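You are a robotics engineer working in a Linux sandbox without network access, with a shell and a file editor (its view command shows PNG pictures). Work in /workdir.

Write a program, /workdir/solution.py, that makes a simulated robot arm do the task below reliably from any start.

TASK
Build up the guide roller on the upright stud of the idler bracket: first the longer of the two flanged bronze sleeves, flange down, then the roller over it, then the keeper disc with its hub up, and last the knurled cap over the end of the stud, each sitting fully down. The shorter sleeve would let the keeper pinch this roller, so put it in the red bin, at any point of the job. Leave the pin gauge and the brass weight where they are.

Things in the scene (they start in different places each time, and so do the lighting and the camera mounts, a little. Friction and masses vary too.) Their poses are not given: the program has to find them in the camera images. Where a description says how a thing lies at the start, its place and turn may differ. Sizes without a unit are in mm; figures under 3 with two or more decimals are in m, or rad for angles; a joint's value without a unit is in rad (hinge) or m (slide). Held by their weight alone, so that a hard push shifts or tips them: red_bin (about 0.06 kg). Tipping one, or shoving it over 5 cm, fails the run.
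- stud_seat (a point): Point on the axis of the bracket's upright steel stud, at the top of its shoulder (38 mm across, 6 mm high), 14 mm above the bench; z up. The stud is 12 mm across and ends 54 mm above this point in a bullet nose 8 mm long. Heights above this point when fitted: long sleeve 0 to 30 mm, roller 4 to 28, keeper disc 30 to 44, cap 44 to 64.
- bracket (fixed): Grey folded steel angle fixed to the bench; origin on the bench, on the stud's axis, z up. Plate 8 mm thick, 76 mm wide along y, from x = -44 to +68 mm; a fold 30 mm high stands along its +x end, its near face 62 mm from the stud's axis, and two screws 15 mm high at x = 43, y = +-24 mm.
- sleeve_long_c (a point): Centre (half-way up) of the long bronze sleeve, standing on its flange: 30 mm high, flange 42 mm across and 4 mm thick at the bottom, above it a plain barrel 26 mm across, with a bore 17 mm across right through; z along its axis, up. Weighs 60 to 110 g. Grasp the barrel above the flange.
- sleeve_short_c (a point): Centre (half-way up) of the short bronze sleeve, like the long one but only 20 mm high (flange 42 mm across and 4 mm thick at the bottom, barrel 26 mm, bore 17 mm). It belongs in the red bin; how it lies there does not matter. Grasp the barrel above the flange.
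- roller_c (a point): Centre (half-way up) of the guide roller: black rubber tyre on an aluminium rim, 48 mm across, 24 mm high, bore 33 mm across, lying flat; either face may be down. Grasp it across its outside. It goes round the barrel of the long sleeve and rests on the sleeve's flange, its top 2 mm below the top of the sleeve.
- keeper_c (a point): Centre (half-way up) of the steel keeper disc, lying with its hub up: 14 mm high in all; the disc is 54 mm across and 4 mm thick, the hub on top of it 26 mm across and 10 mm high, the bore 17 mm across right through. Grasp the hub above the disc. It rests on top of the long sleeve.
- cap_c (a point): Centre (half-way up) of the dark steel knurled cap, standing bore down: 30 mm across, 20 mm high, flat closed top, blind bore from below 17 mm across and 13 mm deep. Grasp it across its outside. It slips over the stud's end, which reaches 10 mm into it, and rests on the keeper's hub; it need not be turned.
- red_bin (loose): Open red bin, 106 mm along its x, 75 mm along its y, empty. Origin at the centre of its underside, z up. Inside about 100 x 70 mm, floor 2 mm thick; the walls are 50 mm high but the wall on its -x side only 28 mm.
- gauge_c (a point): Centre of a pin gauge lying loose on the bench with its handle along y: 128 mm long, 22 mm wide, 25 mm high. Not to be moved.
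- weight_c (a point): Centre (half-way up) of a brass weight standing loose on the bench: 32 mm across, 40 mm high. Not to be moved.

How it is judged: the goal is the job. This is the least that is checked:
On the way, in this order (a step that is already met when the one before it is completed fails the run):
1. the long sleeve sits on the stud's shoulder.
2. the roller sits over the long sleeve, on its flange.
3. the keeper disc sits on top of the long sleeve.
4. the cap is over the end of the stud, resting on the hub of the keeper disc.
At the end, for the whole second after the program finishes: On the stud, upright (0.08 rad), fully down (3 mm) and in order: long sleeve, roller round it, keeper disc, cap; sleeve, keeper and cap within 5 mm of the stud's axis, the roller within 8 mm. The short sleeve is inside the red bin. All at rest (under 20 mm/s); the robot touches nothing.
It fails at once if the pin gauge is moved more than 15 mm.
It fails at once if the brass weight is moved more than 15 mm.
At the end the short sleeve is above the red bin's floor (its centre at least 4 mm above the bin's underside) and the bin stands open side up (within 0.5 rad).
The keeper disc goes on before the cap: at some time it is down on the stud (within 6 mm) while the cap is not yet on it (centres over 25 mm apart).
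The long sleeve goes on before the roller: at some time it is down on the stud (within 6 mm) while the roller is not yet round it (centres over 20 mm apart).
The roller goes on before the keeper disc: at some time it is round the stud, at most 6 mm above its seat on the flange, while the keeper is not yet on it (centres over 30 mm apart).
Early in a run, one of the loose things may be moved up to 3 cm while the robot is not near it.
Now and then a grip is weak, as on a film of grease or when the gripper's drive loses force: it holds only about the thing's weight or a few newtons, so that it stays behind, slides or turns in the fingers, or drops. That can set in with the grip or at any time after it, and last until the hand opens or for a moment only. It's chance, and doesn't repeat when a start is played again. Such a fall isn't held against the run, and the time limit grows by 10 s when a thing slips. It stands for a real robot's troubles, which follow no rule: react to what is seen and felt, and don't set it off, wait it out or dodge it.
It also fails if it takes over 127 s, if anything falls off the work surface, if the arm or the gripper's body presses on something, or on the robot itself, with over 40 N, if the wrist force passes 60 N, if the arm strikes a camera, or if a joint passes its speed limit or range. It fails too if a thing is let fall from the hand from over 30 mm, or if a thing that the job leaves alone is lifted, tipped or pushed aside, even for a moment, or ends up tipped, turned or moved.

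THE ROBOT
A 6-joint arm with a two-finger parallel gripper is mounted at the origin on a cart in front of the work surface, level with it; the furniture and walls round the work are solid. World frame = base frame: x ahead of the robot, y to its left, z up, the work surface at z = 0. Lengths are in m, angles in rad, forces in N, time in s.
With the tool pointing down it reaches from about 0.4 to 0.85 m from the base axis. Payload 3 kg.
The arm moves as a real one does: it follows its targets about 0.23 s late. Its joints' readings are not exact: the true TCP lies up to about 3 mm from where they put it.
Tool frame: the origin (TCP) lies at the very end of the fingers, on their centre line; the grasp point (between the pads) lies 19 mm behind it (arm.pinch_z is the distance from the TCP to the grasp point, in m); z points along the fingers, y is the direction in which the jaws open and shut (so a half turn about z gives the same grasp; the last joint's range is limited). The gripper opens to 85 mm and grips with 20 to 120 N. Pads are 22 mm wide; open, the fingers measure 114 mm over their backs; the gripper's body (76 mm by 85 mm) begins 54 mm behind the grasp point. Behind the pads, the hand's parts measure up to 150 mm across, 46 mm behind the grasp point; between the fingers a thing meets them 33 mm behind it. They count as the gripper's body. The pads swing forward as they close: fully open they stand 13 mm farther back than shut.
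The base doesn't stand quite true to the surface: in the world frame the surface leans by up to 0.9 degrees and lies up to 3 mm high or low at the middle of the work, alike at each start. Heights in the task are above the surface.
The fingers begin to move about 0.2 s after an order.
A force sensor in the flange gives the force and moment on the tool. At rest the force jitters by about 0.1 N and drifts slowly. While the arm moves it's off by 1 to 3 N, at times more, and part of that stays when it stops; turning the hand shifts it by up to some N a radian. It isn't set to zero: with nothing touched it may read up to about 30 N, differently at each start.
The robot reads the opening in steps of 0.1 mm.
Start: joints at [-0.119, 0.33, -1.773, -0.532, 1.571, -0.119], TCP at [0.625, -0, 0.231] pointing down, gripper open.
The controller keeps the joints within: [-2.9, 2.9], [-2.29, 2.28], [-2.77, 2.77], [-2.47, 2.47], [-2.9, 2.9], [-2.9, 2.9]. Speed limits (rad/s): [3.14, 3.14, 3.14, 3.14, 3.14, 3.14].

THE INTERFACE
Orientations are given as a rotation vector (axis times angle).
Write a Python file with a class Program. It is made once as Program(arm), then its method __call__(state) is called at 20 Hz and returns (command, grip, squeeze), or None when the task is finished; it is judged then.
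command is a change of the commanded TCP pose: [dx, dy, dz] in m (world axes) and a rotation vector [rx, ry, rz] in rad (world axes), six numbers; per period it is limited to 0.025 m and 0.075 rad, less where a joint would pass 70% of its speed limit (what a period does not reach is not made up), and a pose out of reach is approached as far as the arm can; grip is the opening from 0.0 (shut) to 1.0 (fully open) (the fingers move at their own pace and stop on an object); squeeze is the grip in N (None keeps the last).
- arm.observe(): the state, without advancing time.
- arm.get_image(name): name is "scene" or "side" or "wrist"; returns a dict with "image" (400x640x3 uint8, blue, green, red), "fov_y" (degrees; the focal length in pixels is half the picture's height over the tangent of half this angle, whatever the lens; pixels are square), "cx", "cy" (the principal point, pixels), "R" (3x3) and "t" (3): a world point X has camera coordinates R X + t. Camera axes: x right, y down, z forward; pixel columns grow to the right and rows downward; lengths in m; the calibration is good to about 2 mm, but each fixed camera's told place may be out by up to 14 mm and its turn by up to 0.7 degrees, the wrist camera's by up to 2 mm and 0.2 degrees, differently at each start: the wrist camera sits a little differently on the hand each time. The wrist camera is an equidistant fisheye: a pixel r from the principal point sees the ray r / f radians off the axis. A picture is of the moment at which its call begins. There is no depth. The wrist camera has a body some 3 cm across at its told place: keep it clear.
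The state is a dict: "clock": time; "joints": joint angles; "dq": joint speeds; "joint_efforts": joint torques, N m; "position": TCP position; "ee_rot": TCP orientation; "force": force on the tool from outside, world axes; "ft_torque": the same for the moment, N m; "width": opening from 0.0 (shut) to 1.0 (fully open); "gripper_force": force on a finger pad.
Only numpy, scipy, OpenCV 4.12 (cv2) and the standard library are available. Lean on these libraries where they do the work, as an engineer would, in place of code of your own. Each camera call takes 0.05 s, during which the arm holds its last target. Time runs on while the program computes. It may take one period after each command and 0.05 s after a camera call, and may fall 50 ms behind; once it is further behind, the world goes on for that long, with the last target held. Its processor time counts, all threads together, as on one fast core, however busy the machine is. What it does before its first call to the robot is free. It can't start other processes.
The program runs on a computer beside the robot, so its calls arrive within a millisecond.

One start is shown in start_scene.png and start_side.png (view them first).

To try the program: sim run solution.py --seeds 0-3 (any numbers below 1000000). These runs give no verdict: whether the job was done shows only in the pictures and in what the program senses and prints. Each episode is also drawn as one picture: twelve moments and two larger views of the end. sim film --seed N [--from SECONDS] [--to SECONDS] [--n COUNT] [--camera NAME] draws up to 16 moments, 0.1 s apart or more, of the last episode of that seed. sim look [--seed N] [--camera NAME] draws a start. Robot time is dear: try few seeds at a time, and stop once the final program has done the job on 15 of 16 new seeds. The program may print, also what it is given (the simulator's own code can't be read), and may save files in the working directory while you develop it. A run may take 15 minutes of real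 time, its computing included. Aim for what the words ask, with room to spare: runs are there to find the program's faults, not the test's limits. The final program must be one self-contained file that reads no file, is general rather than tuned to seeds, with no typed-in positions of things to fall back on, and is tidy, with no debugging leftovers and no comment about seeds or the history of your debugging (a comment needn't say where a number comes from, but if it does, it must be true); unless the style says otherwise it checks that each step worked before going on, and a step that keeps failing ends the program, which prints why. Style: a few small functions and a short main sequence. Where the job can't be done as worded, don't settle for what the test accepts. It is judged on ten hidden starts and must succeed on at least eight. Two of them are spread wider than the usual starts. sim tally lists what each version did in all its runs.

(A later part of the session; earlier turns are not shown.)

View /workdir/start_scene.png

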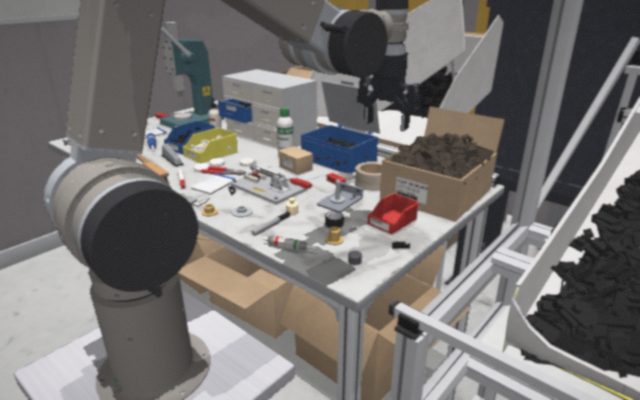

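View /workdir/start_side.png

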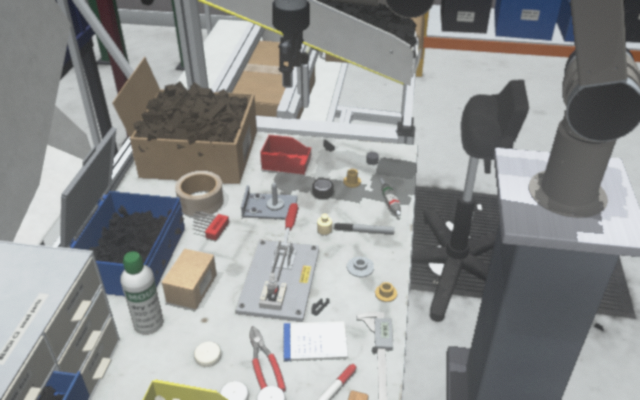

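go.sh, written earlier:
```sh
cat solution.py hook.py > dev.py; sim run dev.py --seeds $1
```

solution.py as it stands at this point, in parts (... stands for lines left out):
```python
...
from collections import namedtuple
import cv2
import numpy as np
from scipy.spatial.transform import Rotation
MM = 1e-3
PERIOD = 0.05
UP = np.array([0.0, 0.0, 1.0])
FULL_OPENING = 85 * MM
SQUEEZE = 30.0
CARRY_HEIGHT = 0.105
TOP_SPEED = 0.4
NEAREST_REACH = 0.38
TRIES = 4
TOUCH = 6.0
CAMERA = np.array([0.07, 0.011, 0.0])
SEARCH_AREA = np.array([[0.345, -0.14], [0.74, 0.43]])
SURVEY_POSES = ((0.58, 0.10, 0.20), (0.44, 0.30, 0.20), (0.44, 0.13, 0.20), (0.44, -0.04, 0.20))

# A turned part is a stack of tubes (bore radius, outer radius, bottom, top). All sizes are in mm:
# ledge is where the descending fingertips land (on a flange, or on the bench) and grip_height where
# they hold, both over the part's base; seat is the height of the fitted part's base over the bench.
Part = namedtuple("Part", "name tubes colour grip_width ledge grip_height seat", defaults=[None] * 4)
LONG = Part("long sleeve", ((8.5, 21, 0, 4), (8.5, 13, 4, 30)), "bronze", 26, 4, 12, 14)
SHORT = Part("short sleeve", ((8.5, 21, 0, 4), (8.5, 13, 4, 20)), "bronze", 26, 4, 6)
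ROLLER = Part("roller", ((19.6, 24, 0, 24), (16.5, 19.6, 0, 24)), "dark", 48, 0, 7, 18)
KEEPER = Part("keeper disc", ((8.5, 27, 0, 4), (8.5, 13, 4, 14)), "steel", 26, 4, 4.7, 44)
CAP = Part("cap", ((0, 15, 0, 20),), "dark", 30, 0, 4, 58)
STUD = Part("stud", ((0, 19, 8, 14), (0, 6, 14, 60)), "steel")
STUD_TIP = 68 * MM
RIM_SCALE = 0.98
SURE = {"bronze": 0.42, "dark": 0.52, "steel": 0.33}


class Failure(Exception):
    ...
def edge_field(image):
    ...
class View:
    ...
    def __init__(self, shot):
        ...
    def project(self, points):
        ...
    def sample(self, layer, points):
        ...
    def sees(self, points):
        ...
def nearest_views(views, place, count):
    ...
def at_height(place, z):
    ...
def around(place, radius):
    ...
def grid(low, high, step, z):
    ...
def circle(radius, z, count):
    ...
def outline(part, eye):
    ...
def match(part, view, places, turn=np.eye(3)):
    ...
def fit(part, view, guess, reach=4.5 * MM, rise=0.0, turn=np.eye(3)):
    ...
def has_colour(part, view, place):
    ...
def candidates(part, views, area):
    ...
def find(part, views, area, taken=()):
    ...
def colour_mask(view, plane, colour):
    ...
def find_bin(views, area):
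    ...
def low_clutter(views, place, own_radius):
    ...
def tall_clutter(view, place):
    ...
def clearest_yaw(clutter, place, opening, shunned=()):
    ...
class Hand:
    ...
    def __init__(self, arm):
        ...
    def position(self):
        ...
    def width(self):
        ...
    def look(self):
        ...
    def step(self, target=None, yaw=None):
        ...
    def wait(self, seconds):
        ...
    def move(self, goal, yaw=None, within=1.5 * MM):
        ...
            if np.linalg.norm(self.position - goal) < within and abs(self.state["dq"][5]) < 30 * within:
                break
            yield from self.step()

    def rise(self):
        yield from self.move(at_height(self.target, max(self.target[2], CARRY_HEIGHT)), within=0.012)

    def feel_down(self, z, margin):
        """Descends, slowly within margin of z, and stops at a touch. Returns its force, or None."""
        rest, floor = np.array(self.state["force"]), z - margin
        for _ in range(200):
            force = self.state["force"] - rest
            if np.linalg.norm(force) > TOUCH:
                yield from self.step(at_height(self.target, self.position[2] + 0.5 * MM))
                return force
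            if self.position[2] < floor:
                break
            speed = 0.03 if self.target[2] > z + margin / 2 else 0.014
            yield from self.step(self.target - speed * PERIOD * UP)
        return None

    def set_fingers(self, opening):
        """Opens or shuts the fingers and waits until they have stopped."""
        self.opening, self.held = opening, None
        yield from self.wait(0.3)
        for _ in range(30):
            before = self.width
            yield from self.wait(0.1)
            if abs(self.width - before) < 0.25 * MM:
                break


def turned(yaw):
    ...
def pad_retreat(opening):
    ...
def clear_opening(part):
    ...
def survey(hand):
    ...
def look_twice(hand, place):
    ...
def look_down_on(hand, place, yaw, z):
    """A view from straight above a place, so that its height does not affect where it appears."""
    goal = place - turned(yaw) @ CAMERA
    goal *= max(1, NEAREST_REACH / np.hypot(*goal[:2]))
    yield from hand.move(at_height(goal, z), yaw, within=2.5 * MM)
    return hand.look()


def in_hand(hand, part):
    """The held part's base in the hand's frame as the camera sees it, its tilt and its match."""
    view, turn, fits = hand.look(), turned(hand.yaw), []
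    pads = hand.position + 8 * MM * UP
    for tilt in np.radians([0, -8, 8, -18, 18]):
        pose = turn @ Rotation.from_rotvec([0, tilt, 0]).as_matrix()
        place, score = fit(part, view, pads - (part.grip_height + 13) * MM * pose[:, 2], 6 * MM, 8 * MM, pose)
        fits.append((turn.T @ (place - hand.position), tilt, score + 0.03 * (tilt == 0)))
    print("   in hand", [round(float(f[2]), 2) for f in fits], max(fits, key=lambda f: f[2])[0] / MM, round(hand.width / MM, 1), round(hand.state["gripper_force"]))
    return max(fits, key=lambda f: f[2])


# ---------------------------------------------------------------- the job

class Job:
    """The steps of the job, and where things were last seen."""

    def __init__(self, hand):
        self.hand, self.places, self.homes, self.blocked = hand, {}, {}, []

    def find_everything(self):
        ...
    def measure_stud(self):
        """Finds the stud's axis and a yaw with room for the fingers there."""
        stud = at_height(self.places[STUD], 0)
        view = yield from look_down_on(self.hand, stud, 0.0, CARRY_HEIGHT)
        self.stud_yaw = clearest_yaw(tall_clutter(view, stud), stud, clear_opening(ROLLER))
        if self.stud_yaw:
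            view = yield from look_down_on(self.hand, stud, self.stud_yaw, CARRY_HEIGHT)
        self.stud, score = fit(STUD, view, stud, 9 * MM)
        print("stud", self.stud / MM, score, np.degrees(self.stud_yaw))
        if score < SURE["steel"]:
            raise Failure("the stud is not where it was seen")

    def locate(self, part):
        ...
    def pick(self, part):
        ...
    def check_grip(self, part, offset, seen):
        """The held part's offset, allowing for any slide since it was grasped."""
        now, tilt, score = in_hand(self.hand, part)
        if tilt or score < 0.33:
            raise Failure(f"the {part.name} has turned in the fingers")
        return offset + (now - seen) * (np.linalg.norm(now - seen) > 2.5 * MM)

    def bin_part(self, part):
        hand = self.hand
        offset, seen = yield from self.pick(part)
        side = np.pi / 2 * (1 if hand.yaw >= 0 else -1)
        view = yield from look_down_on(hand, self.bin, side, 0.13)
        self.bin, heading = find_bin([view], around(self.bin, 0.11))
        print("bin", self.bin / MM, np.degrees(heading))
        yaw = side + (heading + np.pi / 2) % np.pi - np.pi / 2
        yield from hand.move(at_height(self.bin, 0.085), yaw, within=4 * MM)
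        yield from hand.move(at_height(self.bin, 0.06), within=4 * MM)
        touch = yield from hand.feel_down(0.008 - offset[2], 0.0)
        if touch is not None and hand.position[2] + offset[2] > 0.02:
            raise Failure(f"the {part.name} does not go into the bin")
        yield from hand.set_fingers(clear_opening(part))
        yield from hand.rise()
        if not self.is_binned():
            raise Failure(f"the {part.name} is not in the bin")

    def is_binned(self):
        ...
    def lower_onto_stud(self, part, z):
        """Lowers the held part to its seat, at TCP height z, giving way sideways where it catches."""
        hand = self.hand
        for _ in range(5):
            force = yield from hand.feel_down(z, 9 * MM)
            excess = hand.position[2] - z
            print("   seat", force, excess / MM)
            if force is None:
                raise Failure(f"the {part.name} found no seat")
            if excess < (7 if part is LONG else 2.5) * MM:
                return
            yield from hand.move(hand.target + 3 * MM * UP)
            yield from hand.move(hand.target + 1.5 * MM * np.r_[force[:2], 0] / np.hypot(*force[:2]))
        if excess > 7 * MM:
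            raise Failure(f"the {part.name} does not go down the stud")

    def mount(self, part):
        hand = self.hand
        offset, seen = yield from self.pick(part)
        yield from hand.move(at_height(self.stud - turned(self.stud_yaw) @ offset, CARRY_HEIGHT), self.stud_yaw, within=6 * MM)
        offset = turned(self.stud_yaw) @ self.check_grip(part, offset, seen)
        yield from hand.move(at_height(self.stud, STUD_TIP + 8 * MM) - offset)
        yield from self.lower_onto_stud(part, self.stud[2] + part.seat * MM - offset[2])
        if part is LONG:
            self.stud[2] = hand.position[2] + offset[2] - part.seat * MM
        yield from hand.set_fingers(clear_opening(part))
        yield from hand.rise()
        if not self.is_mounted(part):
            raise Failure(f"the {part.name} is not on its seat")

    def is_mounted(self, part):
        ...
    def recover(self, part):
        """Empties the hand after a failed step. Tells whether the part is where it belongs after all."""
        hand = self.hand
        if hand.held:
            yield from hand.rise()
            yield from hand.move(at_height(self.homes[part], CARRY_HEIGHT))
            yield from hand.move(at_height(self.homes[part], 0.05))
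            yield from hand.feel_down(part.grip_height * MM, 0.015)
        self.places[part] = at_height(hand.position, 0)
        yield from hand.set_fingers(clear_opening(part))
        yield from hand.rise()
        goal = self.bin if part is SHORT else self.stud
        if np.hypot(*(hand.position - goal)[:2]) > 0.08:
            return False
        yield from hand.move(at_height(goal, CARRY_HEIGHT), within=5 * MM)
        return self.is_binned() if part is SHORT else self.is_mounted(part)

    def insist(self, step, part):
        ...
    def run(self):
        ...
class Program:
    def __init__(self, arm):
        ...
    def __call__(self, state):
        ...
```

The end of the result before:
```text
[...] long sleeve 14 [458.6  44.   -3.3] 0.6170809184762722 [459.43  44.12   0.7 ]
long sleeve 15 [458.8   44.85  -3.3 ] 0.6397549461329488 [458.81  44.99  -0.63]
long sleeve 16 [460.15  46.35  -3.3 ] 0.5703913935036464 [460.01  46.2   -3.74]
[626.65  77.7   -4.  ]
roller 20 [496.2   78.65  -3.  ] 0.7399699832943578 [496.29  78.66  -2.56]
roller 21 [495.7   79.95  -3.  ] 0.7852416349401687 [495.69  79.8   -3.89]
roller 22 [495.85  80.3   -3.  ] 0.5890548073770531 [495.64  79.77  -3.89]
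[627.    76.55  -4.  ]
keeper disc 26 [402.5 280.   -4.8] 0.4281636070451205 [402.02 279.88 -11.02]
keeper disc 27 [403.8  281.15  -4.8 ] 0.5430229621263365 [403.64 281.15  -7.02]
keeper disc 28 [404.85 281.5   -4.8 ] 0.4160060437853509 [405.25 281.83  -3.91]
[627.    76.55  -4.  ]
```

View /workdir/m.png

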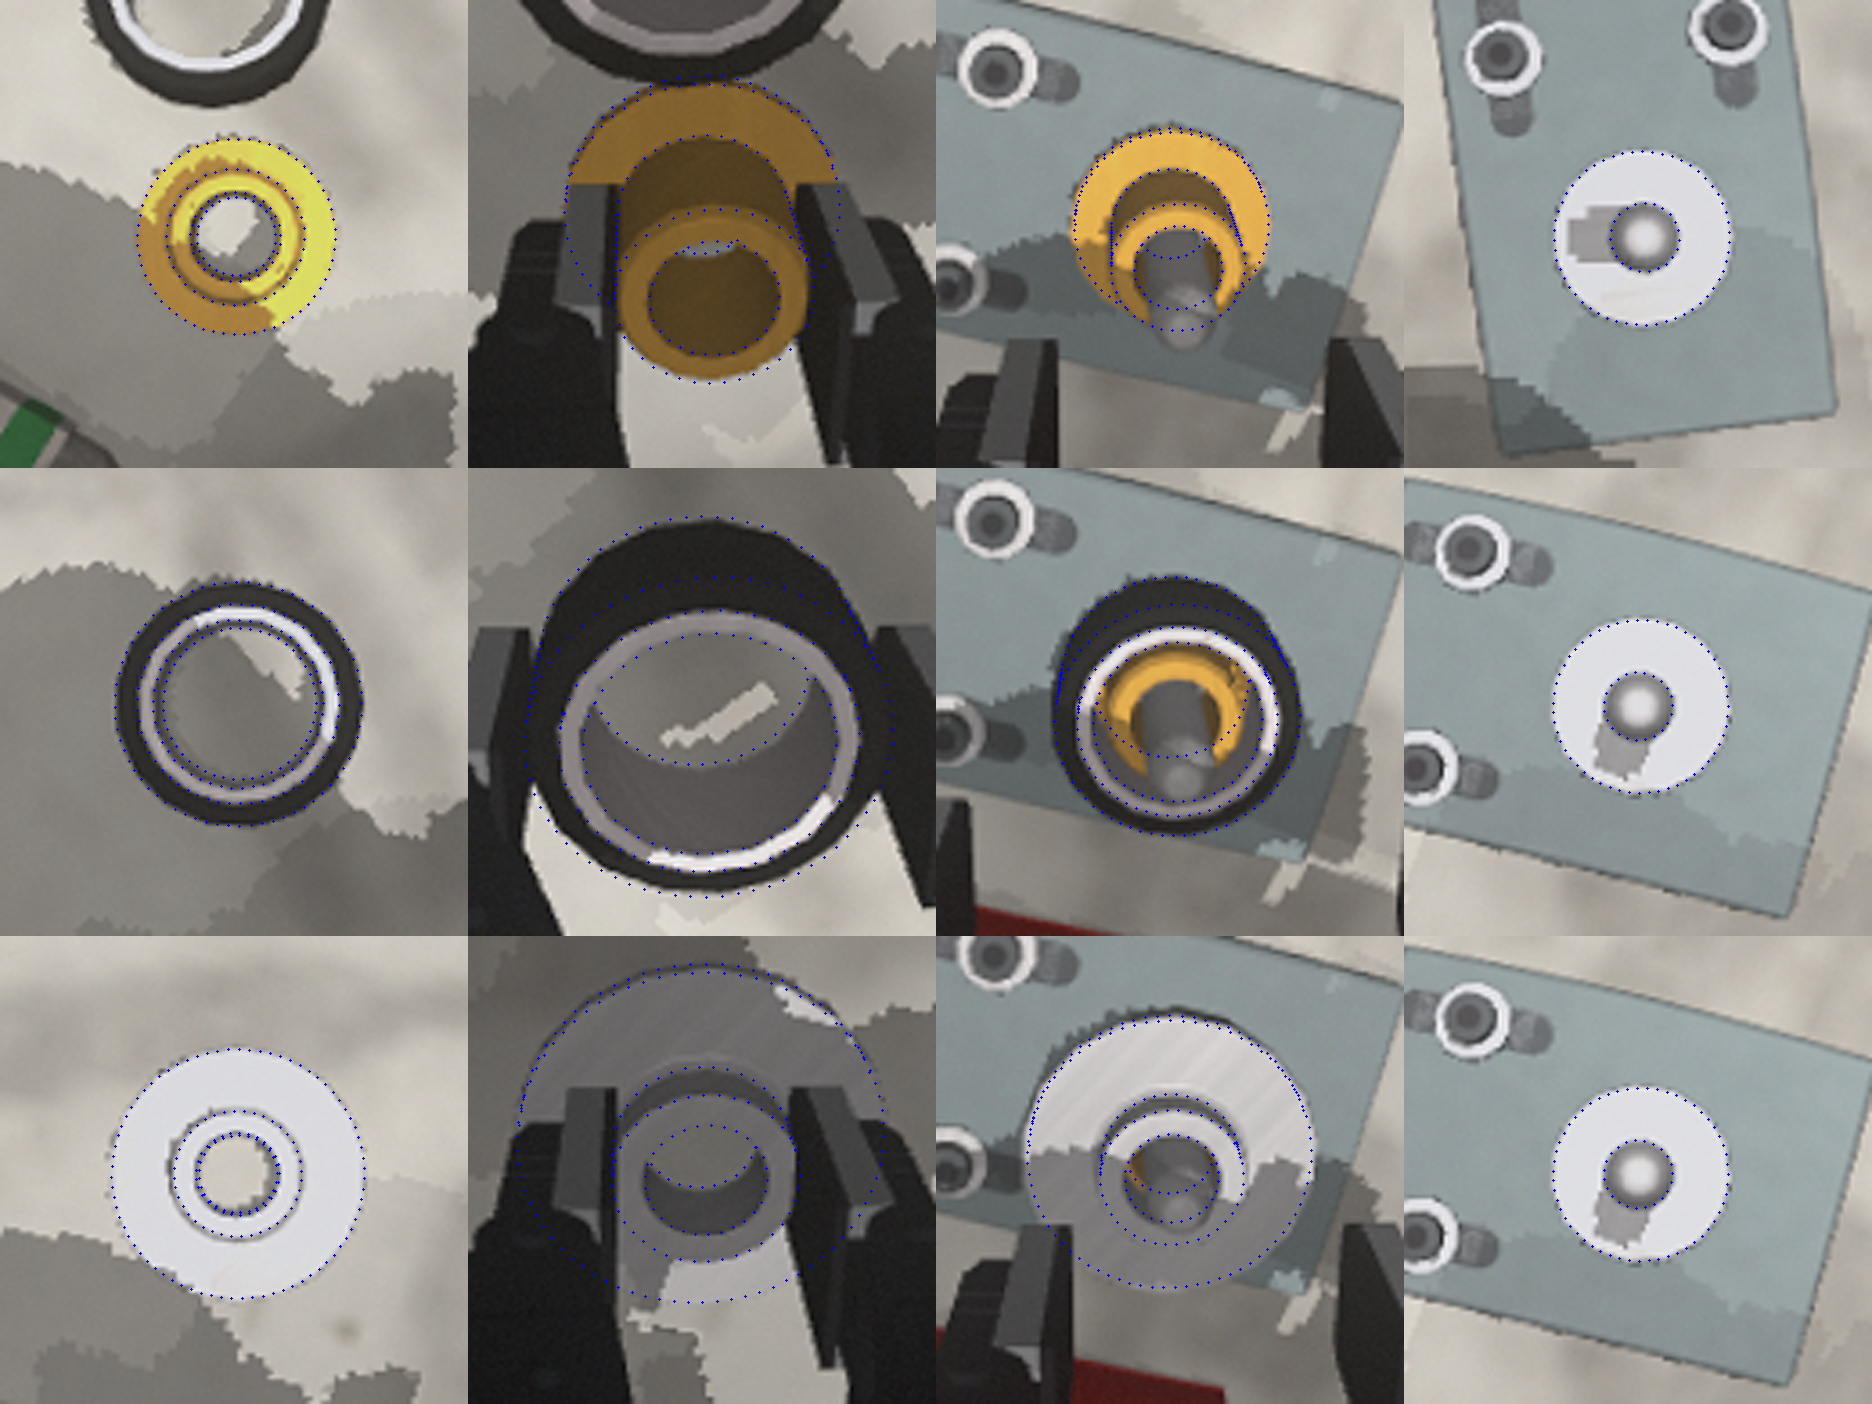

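```bash
cd /workdir; cat > tr.py <<'E'
import pickle,numpy as np,sys
np.set_printoptions(precision=1,suppress=True,linewidth=200)
S,L=pickle.load(open('d/r%03d.pkl'%int(sys.argv[1]),'rb'))
for st,p,y,o in L[::int(sys.argv[4]) if len(sys.argv)>4 else 1]:
  if float(sys.argv[2])<st['clock']<float(sys.argv[3]): print(round(st['clock'],2),st['position']*1e3,(st['position']-p)*1e3,round(np.degrees(y)),st['force'],round(st['width']*85,1),round(st['gripper_force'],1))
E
python3 tr.py 3 29.8 31.2; echo; python3 tr.py 3 80.6 86 3; python3 tr.py 3 51.2 51.8
```

View /workdir/pics/film_13_5.png

```text
29.82 [476.5 332.1   7.6] [0.9 0.5 0.6] 0 [ 1.4 -9.5 -1.7] 37.0 0.0
29.87 [476.3 332.    7.6] [0.8 0.4 0.6] 0 [ 1.1 -9.7 -1.8] 37.0 0.0
29.92 [476.2 332.    7.6] [0.7 0.3 0.7] 0 [ 1.3 -9.5 -1.8] 37.0 0.0
29.97 [476.1 331.9   7.6] [0.6 0.3 0.7] 0 [ 1.7 -9.9 -1.9] 37.0 0.0
30.02 [476.  331.9   7.6] [0.5 0.3 0.7] 0 [ 1.3 -7.7 -0.8] 31.2 1.1
30.07 [476.2 331.9   7.8] [0.6 0.3 0.9] 0 [ 1.5 -9.8  4.6] 25.1 29.3
30.12 [476.2 331.9   7.8] [0.6 0.3 0.9] 0 [ 1.8 -9.6  0.3] 24.9 29.3
30.17 [476.2 331.9   7.9] [ 0.6  0.3 -1.8] 0 [ 1.5 -9.6  0.3] 24.9 29.3
30.27 [476.2 331.9   7.8] [ 0.6  0.3 -9.3] 0 [ 1.9 -9.  -1.5] 24.2 22.5
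30.32 [476.1 331.9   7.8] [  0.5   0.3 -20.3] 0 [ 1.7 -9.1 -2.8] 24.6 10.7
30.37 [475.5 331.6   8.2] [ -0.   -0.  -33.3] 0 [ 2.2 -8.3 -3. ] 24.7 3.2
30.42 [475.3 331.5  10.4] [ -0.2  -0.1 -45.5] 0 [ 1.8 -9.4 -3.7] 24.8 2.6
30.47 [475.4 331.5  15.1] [ -0.2  -0.1 -55.4] 0 [ 2.4 -8.2 -2.9] 24.8 2.2
30.52 [475.6 331.6  22.2] [ -0.   -0.  -61.6] 0 [ 1.5 -9.  -3.5] 24.8 1.3
30.57 [475.8 331.7  31.4] [  0.3   0.1 -63.4] 0 [ 2.1 -9.  -2.2] 21.3 0.0
30.62 [476.1 331.9  42.2] [  0.6   0.3 -52.6] 0 [ 2.4 -9.  -2.1] 13.4 0.0
30.67 [476.1 331.9  53.7] [  0.5   0.3 -41.1] 0 [ 2.5 -7.8 -1.9] 5.3 0.0
30.72 [475.5 331.6  64.6] [ -0.   -0.  -30.2] 0 [ 3.1 -8.7 -1.5] 0.2 0.0
30.77 [474.8 331.2  73.3] [ -0.7  -0.4 -21.5] 0 [ 2.8 -8.7 -1. ] 0.0 0.0
30.82 [474.2 330.9  79.7] [ -1.4  -0.7 -15.1] 0 [ 2.1 -9.5 -1. ] 0.0 0.0
30.87 [473.6 330.6  84. ] [ -2.   -1.  -10.8] 0 [ 1.9 -8.8 -1.1] 5.9 0.0
30.92 [473.1 330.3  86.9] [-2.5 -1.3 -7.9] 0 [ 2.  -9.6 -2.2] 13.2 0.0
30.97 [472.9 330.2  88.8] [-2.7 -1.4 -6. ] 0 [ 1.7 -9.  -2.5] 20.7 0.0
31.02 [473.4 330.5  90.6] [-2.1 -1.1 -4.2] 0 [ 2.6 -9.3 -1.6] 28.2 0.0
31.07 [473.9 330.7  92. ] [-1.7 -0.9 -2.8] 0 [ 2.1 -9.5 -1.2] 35.5 0.0
31.12 [474.3 330.9  92.9] [-1.3 -0.7 -1.9] 0 [ 1.2 -9.6 -2. ] 37.0 0.0
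31.17 [474.6 331.1  93.5] [-1.  -0.5 -1.3] 0 [ 1.6 -9.4 -1.8] 37.0 0.0

80.72 [421.7 103.5  -0.5] [0.7 0.  0.7] -22 [ 2.9 -9.9 -1.9] 41.0 0.0
80.87 [421.6 103.5  -0.4] [ 0.6 -0.   0.7] -22 [ 0.5 -9.5 10.6] 28.8 31.1
81.07 [421.6 103.5  -0.4] [  0.6  -0.  -10.2] -22 [ 2.1 -9.4 -1.6] 28.7 29.9
81.22 [421.  103.4   2.9] [  0.1  -0.1 -49. ] -22 [ 1.7 -8.9 -4.4] 29.3 5.8
81.37 [422.  103.5  25.4] [  1.    0.  -68.6] -22 [  2.1 -10.3  -3.5] 28.9 12.5
81.52 [421.9 103.5  61.6] [  0.9  -0.  -43.4] -22 [ 3.7 -8.4 -2.6] 28.9 12.5
81.67 [418.2 103.2  87.9] [ -2.8  -0.2 -17.1] -22 [ 3.  -9.1 -2.5] 28.9 12.5
81.82 [417.3 103.2  98.6] [-10.2   4.   -6.4] -23 [ 2.7 -8.9 -1.6] 28.9 12.5
81.97 [421.1 102.4 102.9] [-35.8  22.9  -2.1] -26 [ 1.6 -9.4 -3.2] 28.9 12.5
82.12 [438.8  92.7 107.7] [-62.3  42.9   2.7] -31 [ 2.4 -9.5 -2. ] 28.9 12.5
82.27 [470.9  72.3 108.5] [-79.4  55.4   3.5] -36 [ 1.5 -8.5 -3.2] 28.9 12.5
82.42 [514.2  44.2 109. ] [-80.4  56.9   4. ] -41 [ 1.8 -9.3 -2.3] 28.9 12.5
82.57 [559.9  13.6 109.4] [-64.   46.1   4.4] -44 [ 1.9 -9.8 -2.3] 28.9 12.5
82.72 [598.2 -13.1 109.5] [-32.2  23.7   4.5] -45 [ 2.8 -9.4 -1.1] 28.9 12.5
82.87 [620.2 -29.  109.5] [-10.2   7.8   4.5] -45 [  2.9 -10.1  -2.2] 28.9 12.5
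83.02 [627.9 -34.5 108.3] [-2.6  2.3  5.9] -45 [  3.2 -10.2  -1.7] 28.9 12.5
83.22 [630.  -36.1 105.4] [-0.5  0.7 22.9] -45 [ 3.6 -9.6 -0. ] 28.9 12.5
83.37 [630.6 -36.4  95. ] [ 0.2  0.4 15.2] -45 [ 2.5 -9.6 -1.4] 28.9 12.5
83.52 [632.8 -36.9  86.9] [ 2.4 -0.1  7. ] -45 [ 3.5 -9.5 -1.8] 28.9 12.5
83.67 [632.  -36.8  82.8] [ 1.6 -0.   2.9] -45 [ 3.2 -9.  -2.6] 28.9 12.5
83.82 [631.3 -36.7  81.3] [0.9 0.1 1.4] -45 [ 4.  -9.6 -2.1] 28.9 12.5
83.97 [631.  -36.6  80.7] [0.6 0.2 5.4] -45 [ 3.7 -9.  -1.5] 28.9 12.5
84.12 [630.9 -36.6  78.6] [0.4 0.2 7.7] -45 [ 3.3 -9.6 -1.6] 28.9 12.5
84.27 [630.8 -36.6  74.8] [0.3 0.2 8.4] -45 [ 3.1 -9.6 -2.4] 28.9 12.5
84.42 [630.7 -36.6  70.4] [0.3 0.2 7. ] -45 [ 2.9 -9.7 -1.4] 28.9 12.5
84.57 [630.7 -36.6  66.5] [0.2 0.2 5.2] -45 [ 3.1 -9.3 -1.5] 28.9 12.5
84.72 [630.7 -36.6  63.8] [0.3 0.2 4.6] -45 [ 2.7 -9.4 -1.2] 28.9 12.5
84.87 [630.9 -36.8  61.8] [ 0.5 -0.   4.7] -45 [ 4.2 -9.4  0.1] 28.9 12.9
85.02 [631.  -36.8  59.7] [ 0.5 -0.   4.6] -45 [ 3.  -9.5  0.1] 28.9 13.3
85.17 [631.9 -37.   59.2] [ 1.4 -0.2 -0.6] -45 [-0.4 -9.3 16.8] 28.2 30.7
85.32 [631.9 -37.   59.2] [ 1.4 -0.2 -0.6] -45 [-0.3 -9.  16.4] 28.2 30.7
85.47 [631.3 -36.9  58.7] [ 0.9 -0.1 -1.1] -45 [ 3.9 -9.3 -0.7] 41.0 0.0
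85.62 [630.2 -36.7  57.5] [-0.3  0.1 -4.8] -45 [ 3.2 -9.  -1.3] 41.0 0.0
85.77 [630.1 -36.7  59.3] [ -0.3   0.1 -27.9] -45 [ 3.6 -8.5 -2.2] 41.0 0.0
85.92 [629.2 -36.5  70.7] [ -1.3   0.3 -34.3] -45 [  3.3 -10.2  -1.8] 41.0 0.0
51.22 [440.9  20.6  -7. ] [0.3 0.1 4.4] 0 [ 2.  -9.4 -1.1] 59.0 0.0
51.27 [440.9  20.6  -7.7] [0.3 0.1 4.4] 0 [ 1.3 -9.5 -1.5] 59.0 0.0
51.32 [440.9  20.6  -8.4] [0.3 0.1 4.4] 0 [ 1.5 -9.1 -1.4] 59.0 0.0
51.37 [441.1  20.5  -8.8] [ 0.4 -0.  -0.5] 0 [-13.7  -9.   23.4] 59.0 12.8
51.42 [441.3  20.4  -8.9] [ 0.7 -0.1 -2.9] 0 [-24.4  -7.9  42.3] 59.0 22.1
51.47 [441.4  20.4  -9. ] [ 1.  -0.1 -7. ] 0 [-33.7  -5.3  49.1] 59.0 25.7
51.52 [441.4  20.4  -9. ] [ 1.1 -0.1 -9.2] 0 [-33.1  -5.4  48. ] 59.0 25.1
51.57 [441.6  20.4  -8.7] [ 1.3 -0.1 -8.9] 0 [-19.3  -5.4  15.2] 59.0 9.2
51.62 [441.9  20.4  -7.7] [ 1.5 -0.1 -7.9] 0 [ 0.6 -8.2 -2.2] 59.0 0.0
51.67 [442.4  20.3  -6. ] [ 2.1 -0.2 -6.1] 0 [ 1.6 -9.5 -1.1] 59.0 0.0
51.72 [443.   20.2  -4.1] [ 2.7 -0.3 -4.3] 0 [ 1.3 -9.3 -1.8] 59.0 0.0
51.77 [443.6  20.2  -2.5] [ 3.2 -0.4 -2.6] 0 [ 1.8 -8.3 -1.8] 59.0 0.0
```

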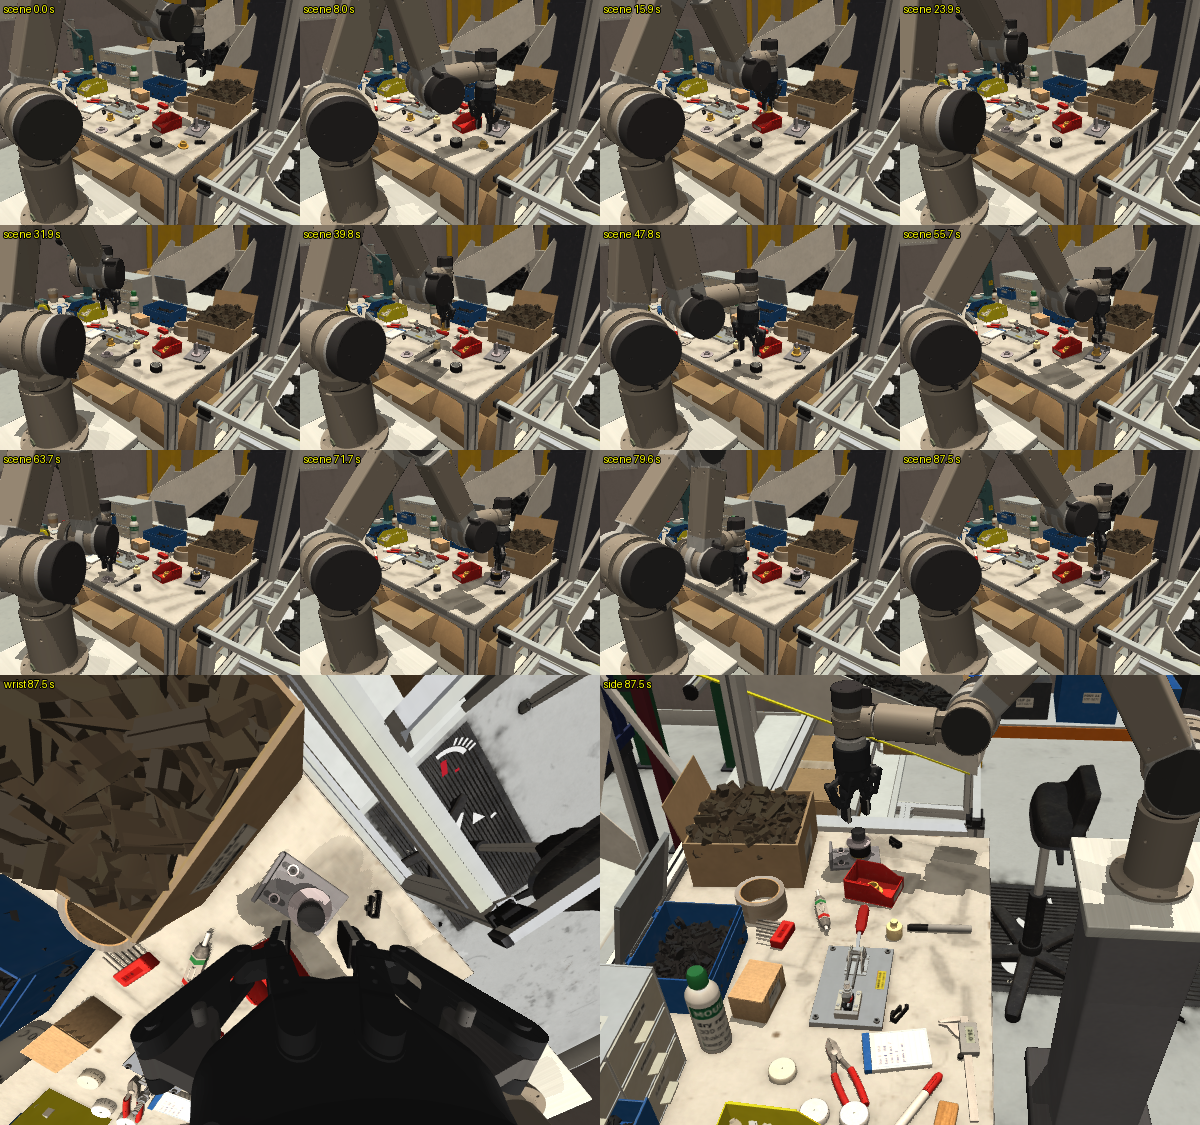

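```bash
cd /workdir; python3 - <<'E'
s=open('solution.py').read()
def rep(a,b):
    global s
    assert s.count(a)==1,(s.count(a),a); s=s.replace(a,b)
def between(a,b,new):
    global s
    i=s.index(a); j=s.index(b,i); s=s[:i]+new+s[j:]
rep('"dark", 48, 0, 7, 18','"dark", 48, 0, 8, 18'); rep('"dark", 30, 0, 4, 58','"dark", 30, 0, 6, 58')
between("    def feel_down(","    def set_fingers",'''    def feel_down(self, slow_from, floor):
        """Descends to floor, creeping below slow_from, and stops at a touch. Returns its force, or None."""
        rest = np.array(self.state["force"])
        for _ in range(200):
            force = self.state["force"] - rest
            if np.linalg.norm(force) > TOUCH:
                yield from self.step(at_height(self.target, self.position[2] + MM))
                return force
            if self.position[2] < floor + 1.5 * MM:
                break
            speed = 0.03 if self.target[2] > slow_from else 0.009
            yield from self.step(at_height(self.target, max(floor, self.target[2] - speed * PERIOD)))
        return None

''')
between("def in_hand(","# ---------------------------------------------------------------- the job",'''def in_hand(hand, part, depth):
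    """The held part's base in the hand's frame, taken to lie at a depth below the TCP."""
    view, turn, fits = hand.look(), turned(hand.yaw), []
    for tilt in np.radians([0, -8, 8, -18, 18]):
        pose = turn @ Rotation.from_rotvec([0, tilt, 0]).as_matrix()
        guess = hand.position + 8 * MM * UP - (depth + 10 * MM) * pose[:, 2]
        place, score = fit(part, view, guess, 6 * MM, 6 * MM, pose)
        fits.append((score + 0.04 * (tilt == 0), tilt, place))
    score, tilt, place = max(fits, key=lambda f: f[0])
    sight = view.eye - place
    place = place + sight / sight[2] * (hand.position[2] - depth - place[2])
    print("   in hand", [round(float(f[0]), 2) for f in fits], turn.T @ (place - hand.position) / MM, round(hand.width / MM, 1), round(hand.state["gripper_force"]))
    if tilt or score < 0.33:
        raise Failure(f"the {part.name} does not sit straight in the fingers")
    return turn.T @ (place - hand.position)


''')
rep("self.hand, self.places, self.homes, self.blocked = hand, {}, {}, []","self.hand, self.places, self.homes, self.blocked, self.felt = hand, {}, {}, [], []")
between("    def pick(","    def bin_part",'''    def bench_height(self, place):
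        """The bench's height where it was felt nearest to a place."""
        return min(self.felt, key=lambda p: np.hypot(*(p - place)[:2]), default=np.zeros(3))[2]

    def reach_down(self, part, place):
        """Brings the open fingers down beside a part. Returns the height of the part's base."""
        hand, bench = self.hand, self.bench_height(place)
        retreat = pad_retreat(clear_opening(part))
        undisturbed = np.hypot(*(self.homes.setdefault(part, place) - place)[:2]) < 0.012
        yield from hand.move(at_height(place, 0.07), within=0.012)
        yield from hand.move(at_height(place, 0.045), within=5 * MM)
        landing = bench + part.ledge * MM - retreat
        if undisturbed and not part.ledge:
            touch = yield from hand.feel_down(landing + 10 * MM, landing + part.grip_height * MM)
            if touch is None:
                return bench
        else:
            touch = yield from hand.feel_down(landing + (5 if undisturbed else 18) * MM, landing - 12 * MM)
        base = bench + hand.position[2] - landing
        print("   bench", touch, base / MM)
        if touch is None or base > bench + (6 if undisturbed else 18) * MM:
            self.blocked.append(hand.yaw)
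            raise Failure(f"the fingers do not get down beside the {part.name}")
        if undisturbed and part.ledge:
            self.felt.append(at_height(place, base))
        return base

    def pick(self, part):
        """Grasps and lifts a part. Returns its base in the hand's frame."""
        hand, opening = self.hand, clear_opening(part)
        place, views = yield from self.locate(part)
        place = self.places[part] = fit(part, views[1], at_height(place, 0), 6 * MM)[0]
        clutter = np.vstack([low_clutter(views, place, (part.tubes[0][1] + 6) * MM), tall_clutter(views[1], place)])
        yaw = clearest_yaw(clutter, place, opening, self.blocked)
        hand.opening = opening
        view = yield from look_down_on(hand, place, yaw, 0.09)
        place, score = fit(part, view, at_height(place, self.bench_height(place)), 6 * MM)
        print(part.name, round(hand.state["clock"], 1), place / MM, round(score, 2), "yaw", round(np.degrees(yaw)))
        base = yield from self.reach_down(part, place)
        yield from hand.move(at_height(place, base + part.grip_height * MM - pad_retreat(part.grip_width * MM)))
        yield from hand.set_fingers(0.0)
        if abs(hand.width / MM - part.grip_width) > 5:
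            raise Failure(f"the fingers did not close on the {part.name}")
        hand.held = part
        offset = in_hand(hand, part, hand.position[2] - base)
        yield from hand.rise()
        return offset

    def check_grip(self, part, offset):
        """The held part's offset, allowing for a slide down the fingers, which looks like a shift along x."""
        slide = (in_hand(self.hand, part, -offset[2]) - offset)[0] * CAMERA[2] / CAMERA[0]
        return offset - slide * UP * (slide > 2 * MM)

''')
rep("CAMERA = np.array([0.07, 0.011, 0.0])","CAMERA = np.array([0.07, 0.011, 0.143])")
s=s.replace("offset, seen = yield from self.pick","offset = yield from self.pick").replace("check_grip(part, offset, seen)","check_grip(part, offset)")
rep("hand.feel_down(0.008 - offset[2], 0.0)","hand.feel_down(0.0, self.bench_height(self.bin) + 0.009 - offset[2])")
rep("hand.feel_down(z, 9 * MM)","hand.feel_down(z + 5 * MM, z - 12 * MM)")
rep("(7 if part is LONG else 2.5)","(7 if part is LONG else 3.5)")
rep("hand.feel_down(part.grip_height * MM, 0.015)","hand.feel_down(0.02, -0.01)")
rep("self.stud, score = fit(STUD, view, stud, 9 * MM)","self.stud, score = fit(STUD, view, at_height(stud, self.bench_height(stud)), 9 * MM)")
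open('solution.py','w').write(s)
E
sh go.sh 20-25 | grep -v "^    \(stud\|long sleeve\|short sleeve\|roller\|cap\|keeper disc\) \[[^]]*\]$"
```

```text
seed 20: ran (75.75 s, 1.25 s of it while the program computed)
  peaks (forces smoothed over 0.04 s; joint_speed as a share of its limit): {'wrist_N': 15.27, 'joint_speed': 0.52}
  printed:
    d/r006.pkl
    short sleeve 8.3 [529.2  135.66   0.  ] 0.62 yaw 53
       bench [-2.55 -0.69 11.02] -2.7836032784499354
       in hand [0.5, 0.46, 0.41, 0.44, 0.34] [ 0.84 -1.38 -6.31] 24.1 30
    bin [656.2  -66.65   0.  ] 168.69007110595703
       bronze 1134
    stud [647.36 122.82  -2.78] 0.6126792749949749 0.0
    long sleeve 25.1 [554.56 -26.88  -2.78] 0.58 yaw 60
       bench [-2.67  1.43 10.33] -1.6221413417038875
       in hand [0.56, 0.45, 0.38, 0.37, 0.29] [  1.04  -1.1  -12.19] 24.9 29
       in hand [0.57, 0.45, 0.42, 0.37, 0.31] [  1.03  -1.2  -12.19] 24.9 29
       seat [-1.4  -1.15  7.33] 1.761947648036416
       mounted [-1.15 -0.35  0.  ] 0.53
    roller 39.4 [455.94  40.65  -1.62] 0.65 yaw 45
       in hand [0.64, 0.52, 0.44, 0.37, 0.41] [ 0.84 -1.14 -4.65] 47.1 31
       in hand [0.62, 0.47, 0.39, 0.36, 0.35] [ 0.78 -1.12 -4.65] 47.1 31
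       seat [-1.76 -0.47  7.37] 1.2881943804320117
       mounted [-1.65 -0.35  0.  ] 0.71
    keeper disc 52.0 [515.37  49.64  -1.62] 0.52 yaw 45
       bench [-1.56 -0.36  8.37] -2.2760226425214616
       in hand [0.44, 0.29, 0.33, 0.29, 0.32] [ 0.22 -1.06 -5.2 ] 23.6 30
       in hand [0.47, 0.3, 0.36, 0.28, 0.31] [ 0.27 -1.05 -5.2 ] 23.6 30
       seat [-1.76  0.37  8.07] 0.23946552931605053
       mounted [ 0.35 -0.35  0.  ] 0.51
    cap 65.5 [387.79 361.52  -2.78] 0.76 yaw 38
       in hand [0.68, 0.53, 0.53, 0.47, 0.43] [ 1.68 -1.04 -4.87] 28.4 30
       in hand [0.65, 0.5, 0.49, 0.45, 0.48] [ 1.75 -0.96 -4.87] 28.4 30
       seat [-1.36 -1.37 10.12] 2.8491030358926626
       mounted [-0.35 -0.15  0.  ] 0.66
    Done: the roller is built up and the short sleeve is in the bin.
seed 21: ran (115.28 s, 1.18 s of it while the program computed)
  peaks (forces smoothed over 0.04 s; joint_speed as a share of its limit): {'wrist_N': 49.21, 'joint_speed': 0.47}
  printed:
    d/r004.pkl
    short sleeve 9.3 [414.32 368.61   0.  ] 0.68 yaw -75
       bench [-1.35 -0.6   5.84] -5.0073659154963135
       in hand [0.59, 0.5, 0.42, 0.44, 0.42] [-0.32 -1.24 -6.71] 24.6 29
    bin [685.63 -81.76   0.  ] 170.5376739501953
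       bronze 1173
    stud [529.59 204.14  -5.01] 0.3431481634141754 0.0
    long sleeve 26.9 [574.07   8.24  -5.01] 0.61 yaw -53
       bench [-2.34  0.11  8.43] -1.452149634280551
       in hand [0.63, 0.5, 0.41, 0.44, 0.31] [  0.35  -1.14 -12.22] 24.7 29
       in hand [0.63, 0.51, 0.42, 0.42, 0.3] [  0.39  -1.07 -12.22] 24.7 29
       seat [-0.85 -0.57 10.3 ] 25.648531065991982
       seat [ 1.9  -0.61  6.35] 14.413568582158527
       seat [-4.45 -0.35 19.48] 14.353240080342815
       seat [-3.1   1.89 23.65] 14.152227075612114
       seat [-1.91  0.63 25.2 ] 14.093458711814746
    42.6 s: the long sleeve does not go down the stud
    long sleeve 51.6 [574.01   5.9   -1.45] 0.65 yaw -38
       bench [-2.56  0.3   7.08] -1.4321185977682402
       in hand [0.64, 0.51, 0.44, 0.43, 0.35] [  0.62  -1.14 -12.21] 25.1 29
       in hand [0.63, 0.49, 0.42, 0.42, 0.31] [  0.54  -1.07 -12.21] 25.1 29
       seat [ 0.26 -0.71  7.94] 25.00473188985195
       seat [-3.5  -1.74 26.84] 14.054099058678611
       seat [-2.89  1.83 24.93] 14.119701052306942
       seat [-2.2   2.05 25.21] 14.092645462531646
       seat [ 0.28 -0.59  6.01] 14.289653504121134
    66.2 s: the long sleeve does not go down the stud
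    long sleeve 75.2 [574.25   5.79  -1.43] 0.65 yaw -38
       bench [-1.57  0.48  7.  ] -1.4257298565926961
       in hand [0.64, 0.51, 0.44, 0.43, 0.35] [  0.34  -1.11 -12.2 ] 24.9 29
       in hand [0.63, 0.5, 0.44, 0.41, 0.31] [  0.4   -1.07 -12.2 ] 24.9 30
       seat [-0.67 -0.86  9.44] 25.581794875389924
       seat [-3.56 -0.78 25.09] 14.078966989392892
       seat [-3.57  0.41 26.89] 14.072403215436832
       seat [-1.88  0.47 23.63] 14.100205249423098
       seat [-1.48  1.44 24.05] 14.065813734851307
    90.0 s: the long sleeve does not go down the stud
    long sleeve 99.0 [574.05   5.96  -1.43] 0.64 yaw -38
       bench [-2.01  0.28  6.7 ] -1.4287783005384778
       in hand [0.63, 0.51, 0.41, 0.45, 0.33] [  0.5   -1.22 -12.2 ] 24.5 30
       in hand [0.62, 0.5, 0.41, 0.42, 0.3] [  0.4   -1.07 -12.2 ] 24.5 30
       seat [-0.87 -0.79 14.51] 25.989562741665527
       seat [-0.5  -0.24 13.36] 25.43675655339079
       seat [-3.63 -0.78 26.69] 13.978136501805967
       seat [-2.06  2.34 24.65] 14.028739512747904
       seat [-1.57  0.39 26.81] 13.970064941644038
    114.0 s: the long sleeve does not go down the stud
    Stopped: gave up on the long sleeve after 4 tries
seed 22: ran (87.73 s, 1.38 s of it while the program computed)
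  peaks (forces smoothed over 0.04 s; joint_speed as a share of its limit): {'wrist_N': 29.29, 'joint_speed': 0.61}
  printed:
    d/r007.pkl
    short sleeve 8.5 [414.74 262.66   0.  ] 0.65 yaw 30
       bench [-1.49  0.26  6.05] -4.982517122357407
       in hand [0.56, 0.46, 0.42, 0.42, 0.37] [-0.12 -1.36 -6.67] 24.4 29
    bin [667.  77.   0.] 180.0
       bronze 1152
    stud [653.62 -62.71  -4.98] 0.6910276363323788 0.0
    long sleeve 24.7 [497.89 -23.97  -4.98] 0.62 yaw -15
       bench [-2.8   0.21  8.96] -2.5010373921490987
       in hand [0.64, 0.5, 0.45, 0.42, 0.31] [  1.61  -1.2  -12.18] 24.8 29
       in hand [0.63, 0.49, 0.43, 0.36, 0.36] [  1.68  -1.2  -12.18] 24.8 29
       seat [-3.66  0.47 14.46] 4.810683156539239
       mounted [-0.65 -0.15  0.  ] 0.65
    roller 40.0 [420.1  354.25  -4.98] 0.77 yaw -90
       in hand [0.66, 0.48, 0.43, 0.36, 0.38] [-0.37 -1.32 -3.93] 45.9 31
       in hand [0.65, 0.45, 0.42, 0.34, 0.38] [-0.39 -1.33 -3.93] 45.9 31
       seat [-0.91  1.03  6.2 ] 0.455621342213431
       mounted [-1.15  0.15  0.  ] 0.7
    keeper disc 54.2 [542.43 121.68  -2.5 ] 0.61 yaw 60
       bench [-1.63 -0.38  8.19] -2.174592788993918
       in hand [0.53, 0.35, 0.34, 0.3, 0.36] [-0.41 -1.2  -3.42] 24.9 7
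    59.6 s: the keeper disc slipped out of the fingers
    keeper disc 64.4 [545.14 120.37  -2.17] 0.61 yaw 68
       bench [-1.68 -0.3   5.84] -2.0677980981743977
       in hand [0.51, 0.38, 0.39, 0.32, 0.35] [ 0.6  -1.23 -3.36] 23.9 44
       in hand [0.53, 0.35, 0.39, 0.31, 0.38] [ 0.59 -1.18 -3.36] 23.8 36
       seat [-1.08  0.18  7.24] 0.6698496546207952
       mounted [-0.35 -2.15  0.  ] 0.55
    cap 77.9 [460.21  27.13  -2.5 ] 0.78 yaw 22
       in hand [0.73, 0.57, 0.47, 0.48, 0.49] [ 1.28 -1.21 -4.9 ] 28.7 30
       in hand [0.72, 0.53, 0.56, 0.46, 0.47] [ 1.27 -1.15 -4.9 ] 28.6 30
       seat [-2.28 -0.12  5.6 ] 1.1173726044168413
       mounted [ 0.15 -0.15  0.  ] 0.72
    Done: the roller is built up and the short sleeve is in the bin.
seed 23: ran (78.29 s, 0.89 s of it while the program computed)
  peaks (forces smoothed over 0.04 s; joint_speed as a share of its limit): {'wrist_N': 20.95, 'joint_speed': 0.54}
  printed:
    d/r005.pkl
    short sleeve 7.5 [454.61 -15.08   0.  ] 0.63 yaw 53
       bench [-3.75  0.18 14.08] -3.3628327499227897
       in hand [0.49, 0.43, 0.39, 0.39, 0.33] [ 0.47 -1.46 -6.14] 24.3 29
    bin [638.24 193.32   0.  ] 8.13010311126709
       bronze 1120
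    stud [632.88  34.04  -3.36] 0.6383234271283545 0.0
    long sleeve 24.3 [532.7   48.65  -3.36] 0.59 yaw 68
       bench [-3.    0.65  9.02] -2.3454534095190858
       in hand [0.54, 0.43, 0.38, 0.37, 0.32] [  0.49  -1.48 -12.17] 24.5 30
       in hand [0.58, 0.45, 0.39, 0.37, 0.29] [  0.24  -1.48 -12.17] 24.5 30
       seat [-2.09  0.86  9.26] 2.46059964610635
       mounted [-1.   -0.15  0.  ] 0.53
    roller 39.3 [468.83 307.12  -2.35] 0.72 yaw 60
       in hand [0.64, 0.5, 0.46, 0.37, 0.43] [ 0.84 -1.05 -3.91] 47.2 28
       in hand [0.66, 0.51, 0.46, 0.38, 0.43] [ 0.79 -1.17 -3.91] 47.0 31
       seat [-0.49 -0.81  6.26] 2.131325437452848
       mounted [-2.3 -0.5  0. ] 0.73
    keeper disc 52.8 [381.42 351.16  -2.35] 0.57 yaw -7
       bench [-1.91 -1.35 11.24] -5.333115472104865
       in hand [0.51, 0.34, 0.38, 0.3, 0.39] [-0.95 -1.13 -5.24] 23.5 33
       in hand [0.54, 0.34, 0.39, 0.28, 0.34] [-0.94 -1.07 -5.24] 23.6 30
       seat [-2.57 -1.37  9.62] -1.2870084925801981
       mounted [-0.35 -2.35  0.  ] 0.51
    cap 67.6 [409.76 -96.8   -3.36] 0.78 yaw 75
       in hand [0.68, 0.57, 0.5, 0.45, 0.42] [-0.05 -1.35 -4.86] 28.7 30
       in hand [0.68, 0.5, 0.51, 0.43, 0.43] [ 0.77 -1.33 -4.86] 28.4 25
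       seat [-1.38 -0.09 12.07] -0.6187110411739888
       mounted [1.2 0.  0. ] 0.7
    Done: the roller is built up and the short sleeve is in the bin.
seed 24: ran (30.41 s, 2.31 s of it while the program computed)
  peaks (forces smoothed over 0.04 s; joint_speed as a share of its limit): {'wrist_N': 1.58, 'joint_speed': 0.31}
  printed:
    d/r008.pkl
    short sleeve None
    9.5 s: the short sleeve is not to be seen standing upright
    15.9 s: the short sleeve is not to be seen standing upright
    22.4 s: the short sleeve is not to be seen standing upright
    28.9 s: the short sleeve is not to be seen standing upright
    Stopped: gave up on the short sleeve after 4 tries
seed 25: ran (77.06 s, 1.36 s of it while the program computed)
  peaks (forces smoothed over 0.04 s; joint_speed as a share of its limit): {'wrist_N': 15.28, 'joint_speed': 0.55}
  printed:
    d/r009.pkl
    short sleeve 8.0 [484.31  29.2    0.  ] 0.63 yaw 45
       bench [-1.61 -0.05  6.8 ] -2.768603616122921
       in hand [0.56, 0.46, 0.4, 0.42, 0.37] [ 0.23  0.15 -6.68] 24.6 29
    bin [618.06  99.07   0.  ] 171.25383758544922
       bronze 1144
    stud [631.38 -70.9   -2.77] 0.6501702075631635 0.0
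    long sleeve 24.4 [470.42 300.62  -2.77] 0.59 yaw -7
       bench [-2.48 -0.78  9.18] -4.035272185232453
       in hand [0.59, 0.46, 0.38, 0.38, 0.3] [  0.26   0.05 -12.19] 24.4 30
       in hand [0.58, 0.47, 0.39, 0.41, 0.33] [  0.4    0.14 -12.19] 24.4 30
       seat [-2.02 -0.3   5.92] 2.588943347876297
       mounted [-0.85  0.35  0.  ] 0.57
    roller 39.9 [410.86 131.62  -2.77] 0.72 yaw -60
       in hand [0.67, 0.52, 0.48, 0.39, 0.44] [ 0.22  0.17 -4.74] 46.4 31
       in hand [0.69, 0.52, 0.46, 0.39, 0.41] [ 0.3   0.28 -4.74] 46.4 31
       seat [-1.39  0.37  9.87] 1.2546528793220684
       mounted [-1.35  0.35  0.  ] 0.72
    keeper disc 53.6 [390.22 300.45  -4.04] 0.63 yaw 22
       bench [-1.99 -1.66  9.84] -5.000120753241348
       in hand [0.47, 0.3, 0.38, 0.29, 0.34] [-0.5   0.2  -5.25] 24.1 29
       in hand [0.52, 0.34, 0.39, 0.29, 0.34] [-0.57  0.15 -5.25] 24.1 29
       seat [-0.9   1.    6.47] 0.1025763582740008
       mounted [ 0.15 -0.15  0.  ] 0.57
    cap 67.1 [479.35  99.25  -2.77] 0.79 yaw 0
       in hand [0.7, 0.55, 0.45, 0.46, 0.49] [ 0.79  0.15 -4.87] 28.6 31
       in hand [0.67, 0.52, 0.45, 0.43, 0.47] [ 0.78  0.15 -4.87] 28.6 30
       seat [-1.58  0.44  6.11] 0.6188705372271452
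       mounted [0.35 0.15 0.  ] 0.72
    Done: the roller is built up and the short sleeve is in the bin.
seed 20 drawn, picture: /workdir/pics/film_19_20.png
seed 21 drawn, picture: /workdir/pics/film_19_21.png
seed 22 drawn, picture: /workdir/pics/film_19_22.png
seed 23 drawn, picture: /workdir/pics/film_19_23.png
seed 24 drawn, picture: /workdir/pics/film_19_24.png
seed 25 drawn, picture: /workdir/pics/film_19_25.png
6 run
```

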